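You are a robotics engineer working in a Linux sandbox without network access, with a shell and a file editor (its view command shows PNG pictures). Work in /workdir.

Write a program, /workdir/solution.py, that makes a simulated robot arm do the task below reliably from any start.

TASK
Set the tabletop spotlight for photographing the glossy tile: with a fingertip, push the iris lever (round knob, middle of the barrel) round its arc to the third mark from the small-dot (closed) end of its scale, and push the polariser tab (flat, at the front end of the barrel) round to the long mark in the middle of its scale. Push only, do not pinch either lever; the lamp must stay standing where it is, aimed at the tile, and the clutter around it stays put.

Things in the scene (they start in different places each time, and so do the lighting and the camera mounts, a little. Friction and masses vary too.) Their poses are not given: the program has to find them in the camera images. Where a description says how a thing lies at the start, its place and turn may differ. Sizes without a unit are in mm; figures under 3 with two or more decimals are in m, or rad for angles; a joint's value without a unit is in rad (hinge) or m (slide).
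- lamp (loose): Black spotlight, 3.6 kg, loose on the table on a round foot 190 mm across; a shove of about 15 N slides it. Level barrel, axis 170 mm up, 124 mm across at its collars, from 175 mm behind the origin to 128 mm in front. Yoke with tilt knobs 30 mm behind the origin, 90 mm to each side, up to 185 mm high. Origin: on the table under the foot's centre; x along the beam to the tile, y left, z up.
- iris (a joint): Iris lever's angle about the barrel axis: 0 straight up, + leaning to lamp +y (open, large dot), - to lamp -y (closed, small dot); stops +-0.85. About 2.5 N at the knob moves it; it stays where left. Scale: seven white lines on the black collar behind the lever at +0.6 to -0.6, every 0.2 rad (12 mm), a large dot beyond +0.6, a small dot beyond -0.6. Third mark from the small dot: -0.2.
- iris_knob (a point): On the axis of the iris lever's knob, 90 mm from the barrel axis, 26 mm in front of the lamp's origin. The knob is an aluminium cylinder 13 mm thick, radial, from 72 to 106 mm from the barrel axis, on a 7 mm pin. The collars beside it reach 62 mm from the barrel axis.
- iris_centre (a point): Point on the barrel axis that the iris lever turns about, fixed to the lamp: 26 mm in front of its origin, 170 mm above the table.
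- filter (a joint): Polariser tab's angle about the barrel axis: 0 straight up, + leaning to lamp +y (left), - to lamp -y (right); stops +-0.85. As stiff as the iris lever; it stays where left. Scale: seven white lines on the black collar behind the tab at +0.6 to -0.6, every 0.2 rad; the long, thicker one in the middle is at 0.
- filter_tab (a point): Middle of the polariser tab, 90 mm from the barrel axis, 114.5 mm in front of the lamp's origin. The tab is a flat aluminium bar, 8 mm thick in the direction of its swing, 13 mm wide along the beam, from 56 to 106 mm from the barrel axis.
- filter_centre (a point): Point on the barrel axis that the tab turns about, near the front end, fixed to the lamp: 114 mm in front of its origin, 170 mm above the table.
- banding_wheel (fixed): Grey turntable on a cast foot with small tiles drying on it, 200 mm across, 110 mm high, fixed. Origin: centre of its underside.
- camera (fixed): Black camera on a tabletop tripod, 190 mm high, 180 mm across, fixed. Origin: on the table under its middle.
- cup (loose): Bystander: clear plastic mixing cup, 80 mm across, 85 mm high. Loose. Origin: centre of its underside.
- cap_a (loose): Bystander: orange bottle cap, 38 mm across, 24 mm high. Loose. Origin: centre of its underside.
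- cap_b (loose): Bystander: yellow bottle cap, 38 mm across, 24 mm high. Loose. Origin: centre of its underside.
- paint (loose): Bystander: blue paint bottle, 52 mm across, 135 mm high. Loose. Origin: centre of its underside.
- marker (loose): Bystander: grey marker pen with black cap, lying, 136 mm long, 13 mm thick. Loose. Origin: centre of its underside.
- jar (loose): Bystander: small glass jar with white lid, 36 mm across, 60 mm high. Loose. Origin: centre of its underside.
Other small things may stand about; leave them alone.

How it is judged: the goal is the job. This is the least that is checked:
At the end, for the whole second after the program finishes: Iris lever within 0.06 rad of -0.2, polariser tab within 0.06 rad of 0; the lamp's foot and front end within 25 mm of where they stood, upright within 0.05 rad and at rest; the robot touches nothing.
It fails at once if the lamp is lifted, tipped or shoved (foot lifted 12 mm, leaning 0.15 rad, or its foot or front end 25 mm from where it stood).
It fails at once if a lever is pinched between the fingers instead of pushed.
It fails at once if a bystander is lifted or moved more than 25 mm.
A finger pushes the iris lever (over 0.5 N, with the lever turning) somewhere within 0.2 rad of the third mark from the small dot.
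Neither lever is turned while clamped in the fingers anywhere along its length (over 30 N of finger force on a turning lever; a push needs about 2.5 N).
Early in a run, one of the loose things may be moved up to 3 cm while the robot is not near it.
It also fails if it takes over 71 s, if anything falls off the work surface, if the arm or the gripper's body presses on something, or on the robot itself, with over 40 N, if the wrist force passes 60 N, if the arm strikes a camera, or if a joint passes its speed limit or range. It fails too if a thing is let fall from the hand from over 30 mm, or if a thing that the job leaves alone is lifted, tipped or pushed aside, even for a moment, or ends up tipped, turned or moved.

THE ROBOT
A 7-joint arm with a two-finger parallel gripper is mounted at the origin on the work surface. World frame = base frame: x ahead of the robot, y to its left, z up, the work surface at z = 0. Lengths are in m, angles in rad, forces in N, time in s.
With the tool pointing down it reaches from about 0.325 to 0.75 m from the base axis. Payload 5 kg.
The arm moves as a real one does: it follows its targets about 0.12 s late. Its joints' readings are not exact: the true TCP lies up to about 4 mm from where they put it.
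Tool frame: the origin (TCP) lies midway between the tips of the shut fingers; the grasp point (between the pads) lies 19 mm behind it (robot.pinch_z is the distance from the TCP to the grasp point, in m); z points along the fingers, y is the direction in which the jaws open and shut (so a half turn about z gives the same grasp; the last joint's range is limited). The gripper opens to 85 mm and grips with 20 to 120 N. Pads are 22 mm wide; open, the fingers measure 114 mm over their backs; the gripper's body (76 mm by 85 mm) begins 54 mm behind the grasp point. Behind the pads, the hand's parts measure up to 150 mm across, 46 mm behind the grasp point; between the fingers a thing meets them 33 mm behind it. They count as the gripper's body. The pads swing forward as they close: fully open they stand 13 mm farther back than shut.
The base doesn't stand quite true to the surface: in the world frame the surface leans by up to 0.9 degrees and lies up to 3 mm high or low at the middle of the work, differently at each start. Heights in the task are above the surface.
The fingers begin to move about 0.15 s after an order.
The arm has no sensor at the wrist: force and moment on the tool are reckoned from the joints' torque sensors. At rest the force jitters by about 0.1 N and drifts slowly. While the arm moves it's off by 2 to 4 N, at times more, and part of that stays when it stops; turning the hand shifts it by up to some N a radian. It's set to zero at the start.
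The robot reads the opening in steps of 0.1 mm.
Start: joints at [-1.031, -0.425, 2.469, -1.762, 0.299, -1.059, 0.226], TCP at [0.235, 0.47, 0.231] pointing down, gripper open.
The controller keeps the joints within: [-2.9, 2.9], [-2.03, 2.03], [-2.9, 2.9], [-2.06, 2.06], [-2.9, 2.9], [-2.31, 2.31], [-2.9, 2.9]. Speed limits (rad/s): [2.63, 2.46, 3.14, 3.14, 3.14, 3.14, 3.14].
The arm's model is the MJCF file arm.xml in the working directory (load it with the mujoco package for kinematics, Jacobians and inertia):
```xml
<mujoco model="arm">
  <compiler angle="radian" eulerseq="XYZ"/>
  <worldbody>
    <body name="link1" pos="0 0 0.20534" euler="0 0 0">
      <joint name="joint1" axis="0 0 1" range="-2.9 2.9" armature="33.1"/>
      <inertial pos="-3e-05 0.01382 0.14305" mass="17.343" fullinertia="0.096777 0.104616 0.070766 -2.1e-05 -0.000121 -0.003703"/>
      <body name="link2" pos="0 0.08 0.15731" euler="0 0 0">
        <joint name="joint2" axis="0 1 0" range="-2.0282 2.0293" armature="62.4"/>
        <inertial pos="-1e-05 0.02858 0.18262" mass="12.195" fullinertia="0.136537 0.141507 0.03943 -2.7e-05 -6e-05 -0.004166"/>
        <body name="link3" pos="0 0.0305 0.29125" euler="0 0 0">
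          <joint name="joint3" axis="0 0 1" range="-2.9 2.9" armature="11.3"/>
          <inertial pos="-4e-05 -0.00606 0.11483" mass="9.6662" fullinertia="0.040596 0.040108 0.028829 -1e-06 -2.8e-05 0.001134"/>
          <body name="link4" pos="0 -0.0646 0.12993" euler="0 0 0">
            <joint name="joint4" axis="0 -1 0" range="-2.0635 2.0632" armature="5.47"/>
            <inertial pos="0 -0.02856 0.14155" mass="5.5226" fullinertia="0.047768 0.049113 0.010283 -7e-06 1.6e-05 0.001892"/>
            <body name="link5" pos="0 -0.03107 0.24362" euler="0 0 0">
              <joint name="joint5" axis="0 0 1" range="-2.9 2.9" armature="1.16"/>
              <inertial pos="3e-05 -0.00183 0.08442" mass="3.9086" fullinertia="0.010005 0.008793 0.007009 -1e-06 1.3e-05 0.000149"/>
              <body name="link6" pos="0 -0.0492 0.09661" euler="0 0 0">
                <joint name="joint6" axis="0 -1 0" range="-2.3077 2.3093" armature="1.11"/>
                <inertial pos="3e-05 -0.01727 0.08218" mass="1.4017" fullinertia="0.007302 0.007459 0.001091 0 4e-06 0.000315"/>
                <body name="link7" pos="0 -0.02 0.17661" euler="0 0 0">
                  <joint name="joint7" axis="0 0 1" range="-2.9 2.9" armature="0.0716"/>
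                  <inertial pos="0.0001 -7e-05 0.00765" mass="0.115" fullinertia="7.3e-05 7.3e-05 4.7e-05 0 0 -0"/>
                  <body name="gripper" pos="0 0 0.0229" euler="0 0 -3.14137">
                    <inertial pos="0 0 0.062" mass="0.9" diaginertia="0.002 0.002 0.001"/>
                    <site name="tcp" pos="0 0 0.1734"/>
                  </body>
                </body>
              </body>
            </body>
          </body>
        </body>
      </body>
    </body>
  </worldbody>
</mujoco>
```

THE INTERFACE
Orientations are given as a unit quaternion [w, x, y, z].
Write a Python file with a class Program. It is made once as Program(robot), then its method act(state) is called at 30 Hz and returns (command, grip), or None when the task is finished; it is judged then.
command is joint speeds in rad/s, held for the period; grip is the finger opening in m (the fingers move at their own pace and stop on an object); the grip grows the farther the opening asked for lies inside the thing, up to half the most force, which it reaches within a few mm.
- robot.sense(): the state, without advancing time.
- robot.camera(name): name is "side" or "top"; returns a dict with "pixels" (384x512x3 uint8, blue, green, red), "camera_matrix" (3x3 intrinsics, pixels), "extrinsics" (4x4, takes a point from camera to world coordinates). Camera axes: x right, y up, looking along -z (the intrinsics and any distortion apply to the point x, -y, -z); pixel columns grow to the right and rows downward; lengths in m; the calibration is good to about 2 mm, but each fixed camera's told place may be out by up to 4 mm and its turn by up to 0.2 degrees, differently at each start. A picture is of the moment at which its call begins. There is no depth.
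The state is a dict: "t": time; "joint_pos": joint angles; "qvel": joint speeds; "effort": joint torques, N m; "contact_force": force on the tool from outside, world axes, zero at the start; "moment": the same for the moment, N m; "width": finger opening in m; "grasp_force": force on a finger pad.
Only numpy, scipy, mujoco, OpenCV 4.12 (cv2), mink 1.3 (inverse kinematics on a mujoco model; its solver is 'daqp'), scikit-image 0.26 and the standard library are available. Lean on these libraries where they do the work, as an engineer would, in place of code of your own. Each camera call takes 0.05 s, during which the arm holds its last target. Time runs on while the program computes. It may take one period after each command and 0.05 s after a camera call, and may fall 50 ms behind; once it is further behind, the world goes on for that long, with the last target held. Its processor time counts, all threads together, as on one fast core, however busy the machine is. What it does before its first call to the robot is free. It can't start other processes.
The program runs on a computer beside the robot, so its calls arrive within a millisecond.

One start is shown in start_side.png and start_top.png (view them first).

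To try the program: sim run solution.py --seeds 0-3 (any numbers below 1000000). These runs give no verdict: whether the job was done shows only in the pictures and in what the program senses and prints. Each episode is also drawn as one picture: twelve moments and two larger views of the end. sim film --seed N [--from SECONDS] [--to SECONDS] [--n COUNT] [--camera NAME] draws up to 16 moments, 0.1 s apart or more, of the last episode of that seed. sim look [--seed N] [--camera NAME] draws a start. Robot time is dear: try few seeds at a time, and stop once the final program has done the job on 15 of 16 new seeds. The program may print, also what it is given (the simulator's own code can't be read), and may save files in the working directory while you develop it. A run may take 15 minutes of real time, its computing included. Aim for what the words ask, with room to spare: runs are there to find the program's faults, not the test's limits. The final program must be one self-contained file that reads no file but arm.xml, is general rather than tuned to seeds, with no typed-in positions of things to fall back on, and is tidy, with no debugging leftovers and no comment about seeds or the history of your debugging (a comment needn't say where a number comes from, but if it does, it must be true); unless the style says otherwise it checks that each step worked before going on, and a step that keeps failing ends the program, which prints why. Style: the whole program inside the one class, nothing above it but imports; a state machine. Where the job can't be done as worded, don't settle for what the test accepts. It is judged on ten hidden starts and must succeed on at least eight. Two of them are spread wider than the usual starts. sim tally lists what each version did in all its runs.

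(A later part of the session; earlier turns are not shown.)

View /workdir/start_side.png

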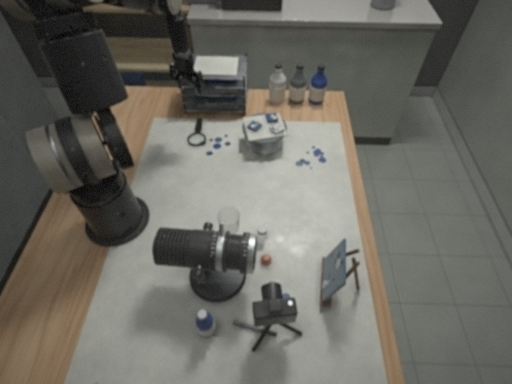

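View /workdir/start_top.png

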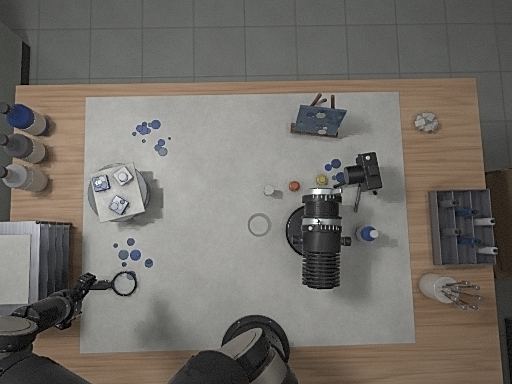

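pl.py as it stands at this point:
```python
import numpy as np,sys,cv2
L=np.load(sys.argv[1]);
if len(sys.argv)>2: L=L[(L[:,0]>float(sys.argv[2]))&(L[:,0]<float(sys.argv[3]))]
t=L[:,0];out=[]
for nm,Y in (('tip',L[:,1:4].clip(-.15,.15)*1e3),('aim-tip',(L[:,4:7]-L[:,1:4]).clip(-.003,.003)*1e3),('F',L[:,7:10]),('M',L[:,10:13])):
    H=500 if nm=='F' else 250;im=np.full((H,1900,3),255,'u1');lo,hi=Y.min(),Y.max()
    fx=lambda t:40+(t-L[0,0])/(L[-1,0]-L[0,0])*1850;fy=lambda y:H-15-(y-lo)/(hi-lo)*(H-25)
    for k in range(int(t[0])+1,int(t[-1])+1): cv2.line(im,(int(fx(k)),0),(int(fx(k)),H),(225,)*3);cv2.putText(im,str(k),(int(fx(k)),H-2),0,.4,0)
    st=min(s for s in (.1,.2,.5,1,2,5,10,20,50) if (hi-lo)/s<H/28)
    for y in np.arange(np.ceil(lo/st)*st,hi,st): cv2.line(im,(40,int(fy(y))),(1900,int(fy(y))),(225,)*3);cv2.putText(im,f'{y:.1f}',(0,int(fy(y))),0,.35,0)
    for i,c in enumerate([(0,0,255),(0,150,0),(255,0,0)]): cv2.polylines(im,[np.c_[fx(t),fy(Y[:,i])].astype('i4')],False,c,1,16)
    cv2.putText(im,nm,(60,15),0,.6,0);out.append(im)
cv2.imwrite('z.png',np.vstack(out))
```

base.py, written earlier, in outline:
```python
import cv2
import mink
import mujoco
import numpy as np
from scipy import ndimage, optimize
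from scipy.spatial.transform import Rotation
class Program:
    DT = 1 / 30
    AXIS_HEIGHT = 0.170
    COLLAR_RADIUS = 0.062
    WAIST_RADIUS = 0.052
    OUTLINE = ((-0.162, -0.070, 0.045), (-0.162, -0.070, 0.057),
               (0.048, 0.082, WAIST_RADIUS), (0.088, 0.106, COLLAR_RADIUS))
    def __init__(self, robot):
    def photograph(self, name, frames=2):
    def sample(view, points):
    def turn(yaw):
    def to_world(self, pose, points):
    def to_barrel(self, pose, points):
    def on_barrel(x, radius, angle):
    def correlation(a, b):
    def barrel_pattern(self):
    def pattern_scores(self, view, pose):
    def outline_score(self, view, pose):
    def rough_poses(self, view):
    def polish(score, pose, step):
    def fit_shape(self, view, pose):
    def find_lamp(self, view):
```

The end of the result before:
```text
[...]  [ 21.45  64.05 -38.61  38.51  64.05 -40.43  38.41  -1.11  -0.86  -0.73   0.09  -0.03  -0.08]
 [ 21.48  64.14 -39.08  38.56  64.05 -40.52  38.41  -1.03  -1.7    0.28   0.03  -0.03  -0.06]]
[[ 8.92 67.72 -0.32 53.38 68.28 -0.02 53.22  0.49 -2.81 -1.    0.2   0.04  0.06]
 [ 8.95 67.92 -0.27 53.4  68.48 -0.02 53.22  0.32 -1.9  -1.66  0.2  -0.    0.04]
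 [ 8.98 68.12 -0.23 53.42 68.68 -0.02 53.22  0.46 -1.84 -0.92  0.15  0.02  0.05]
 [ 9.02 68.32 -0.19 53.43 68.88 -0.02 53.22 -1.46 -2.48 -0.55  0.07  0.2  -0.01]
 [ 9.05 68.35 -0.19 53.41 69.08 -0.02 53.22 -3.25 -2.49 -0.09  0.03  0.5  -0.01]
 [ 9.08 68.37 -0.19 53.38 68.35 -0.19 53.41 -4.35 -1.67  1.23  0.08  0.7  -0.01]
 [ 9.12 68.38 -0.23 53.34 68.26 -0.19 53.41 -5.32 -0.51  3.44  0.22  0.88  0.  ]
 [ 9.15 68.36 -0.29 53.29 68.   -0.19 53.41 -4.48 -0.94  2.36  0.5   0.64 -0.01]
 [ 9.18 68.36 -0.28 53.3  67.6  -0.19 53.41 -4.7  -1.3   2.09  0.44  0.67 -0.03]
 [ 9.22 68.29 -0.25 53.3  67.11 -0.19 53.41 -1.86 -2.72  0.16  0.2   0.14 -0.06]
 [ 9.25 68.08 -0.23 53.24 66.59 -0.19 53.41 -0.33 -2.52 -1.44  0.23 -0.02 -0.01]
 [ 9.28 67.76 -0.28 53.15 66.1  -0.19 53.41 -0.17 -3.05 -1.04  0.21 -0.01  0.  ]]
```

```bash
cd /workdir; cat > f.py <<'E'
import numpy as np,mujoco
from scipy.spatial.transform import Rotation as Ro
np.set_printoptions(precision=3,suppress=True,linewidth=200)
L=np.load('data/log.npy');t=L[:,0];R=Ro.from_rotvec([0,0,.06]).as_matrix()
m=mujoco.MjModel.from_xml_path('arm.xml');d=mujoco.MjData(m)
free=((t>.5)&(t<7.7))|((t>9.5)&(t<14.4))|((t>15.2)&(t<20.8))|((t>21.7)&(t<27.3))
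for arm in (.14,.1544,.1634,.1963,.1734):
  T=[];J=[]
  for l in L:
    d.qpos[:]=l[13:20];mujoco.mj_forward(m,d);jp=np.zeros((3,7));jr=jp.copy();mujoco.mj_jacSite(m,d,jp,jr,0)
    z=d.site_xmat[0].reshape(3,3)[:,2];F=R@l[7:10]
    T.append(jp.T@F+jr.T@(l[10:13]-np.cross(z*arm,F)));J.append(jp.T)
  T=np.array(T);print(arm,T[free].std(0),T[free].mean(0))
print(np.corrcoef(T[free].T))
w=1/T[free].std(0)
G=np.array([np.linalg.lstsq(j*w[:,None],x*w,rcond=None)[0]@R for j,x in zip(J,T)]);print(G[free].std(0))
L[:,7:10]=G.clip(-8,8);np.save('data/log2.npy',L)
E
python3 f.py; python3 pl.py data/log2.npy
cat > lv.py <<'E'
import pickle,numpy as np,cv2
from scipy import ndimage
from base import Program as P
class R:
    def __init__(s,k): s.d=pickle.load(open(f'data/s{k}.pkl','rb'));s.i=0
    def camera(s,n): s.i+=1;return s.d[n][s.i%6]
def lever(self,view,pose,x):
    angles=np.arange(-.85,.851,.01)
    r=np.linspace(.078,.106,8)[:,None,None];dx=np.linspace(-.006,.006,5)[:,None]
    pts=self.on_barrel(x+dx,r,angles)
    s=lambda d:self.sample(view,self.to_world(pose,pts+[0,d,0]))
    c=s(0);a=c-s(.016);b=c-s(-.016)
    e=np.sqrt(np.maximum(a*b,0)).mean((0,1))
    return angles[ndimage.gaussian_filter1d(e,2).argmax()]
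for k in range(16):
    p=P(R(k));v=p.photograph('top');a,q=p.find_lamp(v)
    print(k,[round(lever(p,v,a,x),2) for x in (.026,.1145)])
E
python3 lv.py
```

View /workdir/z.png

```text
0.14 [0.532 0.226 0.391 0.496 0.223 0.184 0.07 ] [-0.843  0.063 -0.545 -0.639 -0.157 -0.19   0.06 ]
0.1544 [0.532 0.228 0.39  0.486 0.214 0.17  0.07 ] [-0.843  0.087 -0.545 -0.622 -0.14  -0.176  0.06 ]
0.1634 [0.532 0.231 0.389 0.479 0.208 0.162 0.07 ] [-0.843  0.102 -0.545 -0.611 -0.128 -0.167  0.06 ]
0.1963 [0.532 0.241 0.386 0.457 0.189 0.131 0.07 ] [-0.843  0.158 -0.545 -0.573 -0.088 -0.134  0.06 ]
0.1734 [0.532 0.233 0.388 0.472 0.202 0.152 0.07 ] [-0.843  0.12  -0.545 -0.599 -0.116 -0.157  0.06 ]
[[ 1.    -0.23   0.861  0.606  0.557  0.316 -0.14 ]
 [-0.23   1.    -0.674  0.273 -0.674 -0.353  0.205]
 [ 0.861 -0.674  1.     0.266  0.81   0.369 -0.161]
 [ 0.606  0.273  0.266  1.    -0.293  0.646 -0.609]
 [ 0.557 -0.674  0.81  -0.293  1.    -0.15   0.354]
 [ 0.316 -0.353  0.369  0.646 -0.15   1.    -0.939]
 [-0.14   0.205 -0.161 -0.609  0.354 -0.939  1.   ]]
[0.459 0.56  0.998]
0 [np.float64(0.33), np.float64(0.31)]
1 [np.float64(0.23), np.float64(-0.19)]
2 [np.float64(0.2), np.float64(0.24)]
3 [np.float64(0.28), np.float64(0.24)]
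4 [np.float64(-0.84), np.float64(-0.57)]
5 [np.float64(0.07), np.float64(0.75)]
6 [np.float64(-0.65), np.float64(-0.07)]
7 [np.float64(-0.02), np.float64(0.0)]
8 [np.float64(-0.83), np.float64(-0.3)]
9 [np.float64(0.46), np.float64(-0.34)]
10 [np.float64(-0.11), np.float64(-0.69)]
11 [np.float64(-0.3), np.float64(-0.17)]
12 [np.float64(0.18), np.float64(0.03)]
13 [np.float64(0.2), np.float64(0.09)]
14 [np.float64(-0.12), np.float64(-0.1)]
15 [np.float64(-0.23), np.float64(-0.2)]
```

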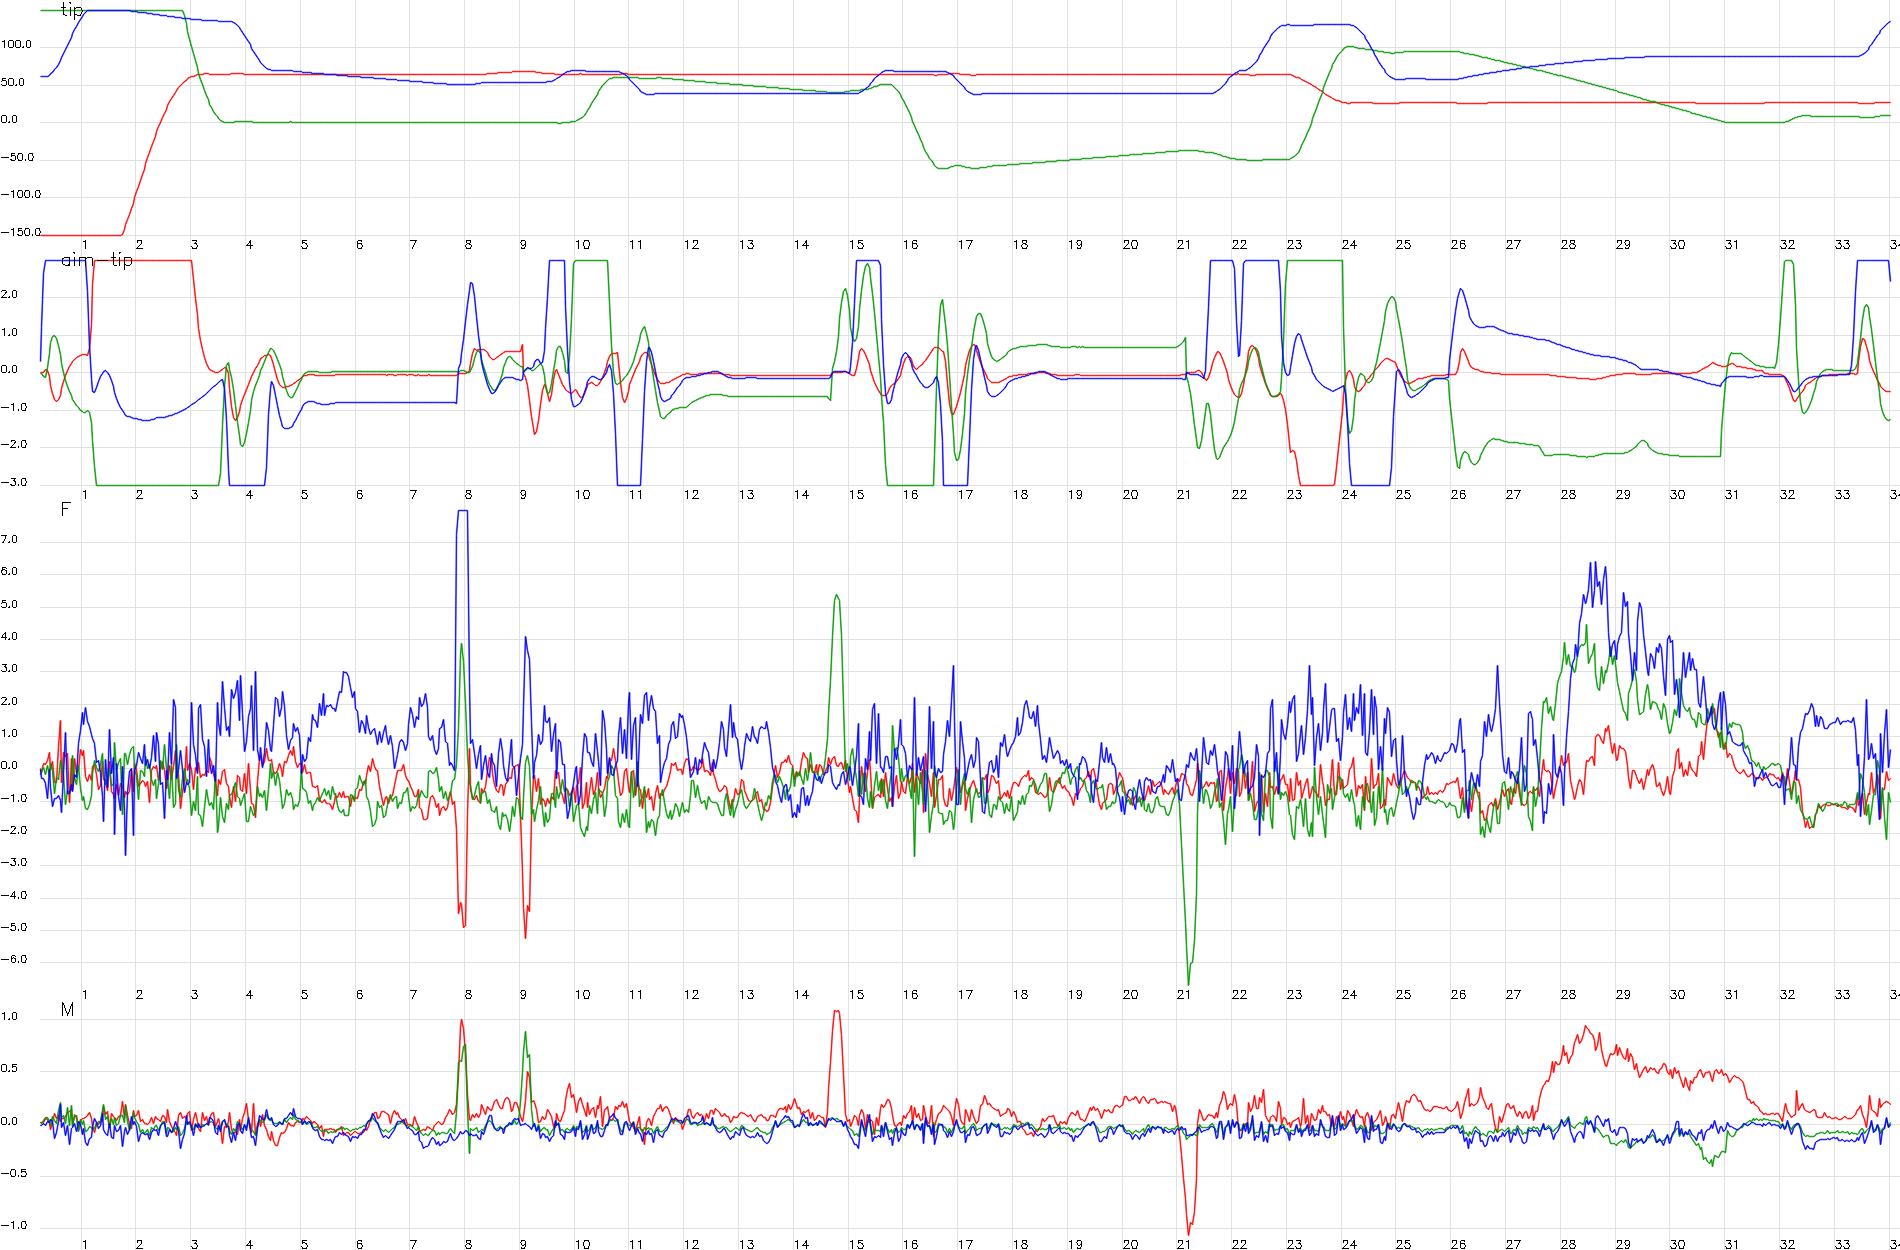

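```bash
cd /workdir; cat > f.py <<'E'
import numpy as np,mujoco
from scipy.spatial.transform import Rotation as Ro
from scipy.linalg import null_space
np.set_printoptions(precision=3,suppress=True,linewidth=200)
L=np.load('data/log.npy');t=L[:,0];R=Ro.from_rotvec([0,0,.06]).as_matrix()
m=mujoco.MjModel.from_xml_path('arm.xml');d=mujoco.MjData(m)
free=((t>.5)&(t<7.7))|((t>9.5)&(t<14.4))|((t>15.2)&(t<20.8))|((t>21.7)&(t<27.3))
for sg in ([1,1,1,1,.3,.3,.3],[1,1,.5,.5,.2,.2,.2],[1,1,.5,.5,.05,.05,.05],[1,1,.5,.5,.1,.1,.1]):
  G=[];w=1/np.array(sg)
  for l in L:
    d.qpos[:]=l[13:20];mujoco.mj_forward(m,d);jp=np.zeros((3,7));jr=jp.copy();jb=jp.copy();mujoco.mj_jacSite(m,d,jp,jr,0);mujoco.mj_jacBody(m,d,jb,jr,m.body('gripper').id)
    J=np.vstack([jb,jr]);T=J.T@np.r_[R@l[7:10],l[10:13]]
    G.append(np.linalg.lstsq(np.c_[jp.T,null_space(J)]*w[:,None],T*w,rcond=None)[0][:3]@R)
  G=np.array(G);print(sg,G[free].std(0),G[free].mean(0))
L[:,7:10]=G.clip(-8,8);np.save('data/log2.npy',L)
E
python3 f.py; python3 pl.py data/log2.npy
cat > lv.py <<'E'
import pickle,numpy as np,cv2
from scipy import ndimage
from base import Program as P
class R:
    def __init__(s,k): s.d=pickle.load(open(f'data/s{k}.pkl','rb'));s.i=0
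    def camera(s,n): s.i+=1;return s.d[n][s.i%6]
def lever(self,view,pose,x,half,r0):
    angles=np.arange(-.85,.851,.02);E=[];Hs=[]
    g=[cv2.Sobel(view[0],-1,*k,ksize=1) for k in ((1,0),(0,1))]
    for a in angles:
        if half>.005: t=np.linspace(0,2*np.pi,12,endpoint=False);sec=.0065*np.c_[np.cos(t),np.sin(t)]
        else: sec=np.array([[1,1],[1,-1],[-1,1],[-1,-1]])*[.0065,.004]
        p=np.array([[x+u,r*np.sin(a)+v*np.cos(a),r*np.cos(a)-v*np.sin(a)] for u,v in sec for r in (r0,.106)])
        h=self.to_world(pose,p)@view[1][:,:3].T+view[1][:,3];H=cv2.convexHull((h[:,:2]/h[:,2:]).astype('f4'))[:,0];Hs.append(H)
        D=np.roll(H,-1,0)-H;l=np.linalg.norm(D,axis=1);q=H[:,None]+D[:,None]*np.linspace(.05,.95,10)[:,None]
        gx,gy=[ndimage.map_coordinates(k,[q[...,1],q[...,0]],order=1) for k in g];T=D/l[:,None]
        n=abs(gx*T[:,1:]-gy*T[:,:1]);tt=abs(gx*T[:,:1]+gy*T[:,1:])
        E.append((((n-tt)/(np.hypot(gx,gy)+.05)).mean(1)*l).sum()/np.sqrt(l.sum()))
    i=np.argmax(E);return angles[i],Hs[i]
T=[]
for k in range(16):
    p=P(R(k));v=p.photograph('top',3);a,q=p.find_lamp(v)
    r=[lever(p,v,a,*x) for x in ((.026,.0065,.072),(.1145,.004,.06))];print(k,np.round([x[0] for x in r],2))
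    c=v[1]@np.r_[p.to_world(a,[.07,0,.06]),1];c=(c[:2]/c[2]).astype(int)-36
    im=cv2.cvtColor(cv2.resize((np.exp(v[0])-30)[c[1]:c[1]+72,c[0]:c[0]+72]*1.3,None,fx=6,fy=6,interpolation=2).clip(0,255).astype('u1'),8)
    for _,H in r: cv2.polylines(im,[((H-c+.5)*6).astype('i4')],True,(0,0,255))
    T.append(im)
cv2.imwrite('y.png',np.vstack([np.hstack(T[i:i+4]) for i in range(0,16,4)]))
E
python3 lv.py
```

View /workdir/z.png

View /workdir/y.png

```text
[1, 1, 1, 1, 0.3, 0.3, 0.3] [0.454 0.578 1.062] [-0.443 -0.802 -0.117]
[1, 1, 0.5, 0.5, 0.2, 0.2, 0.2] [0.449 0.589 1.116] [-0.423 -0.864 -0.323]
[1, 1, 0.5, 0.5, 0.05, 0.05, 0.05] [0.457 0.526 1.162] [-0.436 -0.438 -0.452]
[1, 1, 0.5, 0.5, 0.1, 0.1, 0.1] [0.45  0.529 1.149] [-0.426 -0.586 -0.417]
0 [ 0.63 -0.29]
1 [ 0.29 -0.53]
2 [ 0.27 -0.29]
3 [ 0.19 -0.55]
4 [ 0.51 -0.45]
5 [ 0.15 -0.49]
6 [ 0.73 -0.37]
7 [0.29 0.33]
8 [ 0.21 -0.47]
9 [ 0.55 -0.23]
10 [-0.47 -0.47]
11 [ 0.21 -0.29]
12 [ 0.31 -0.59]
13 [0.17 0.49]
14 [ 0.55 -0.49]
15 [ 0.47 -0.69]
```

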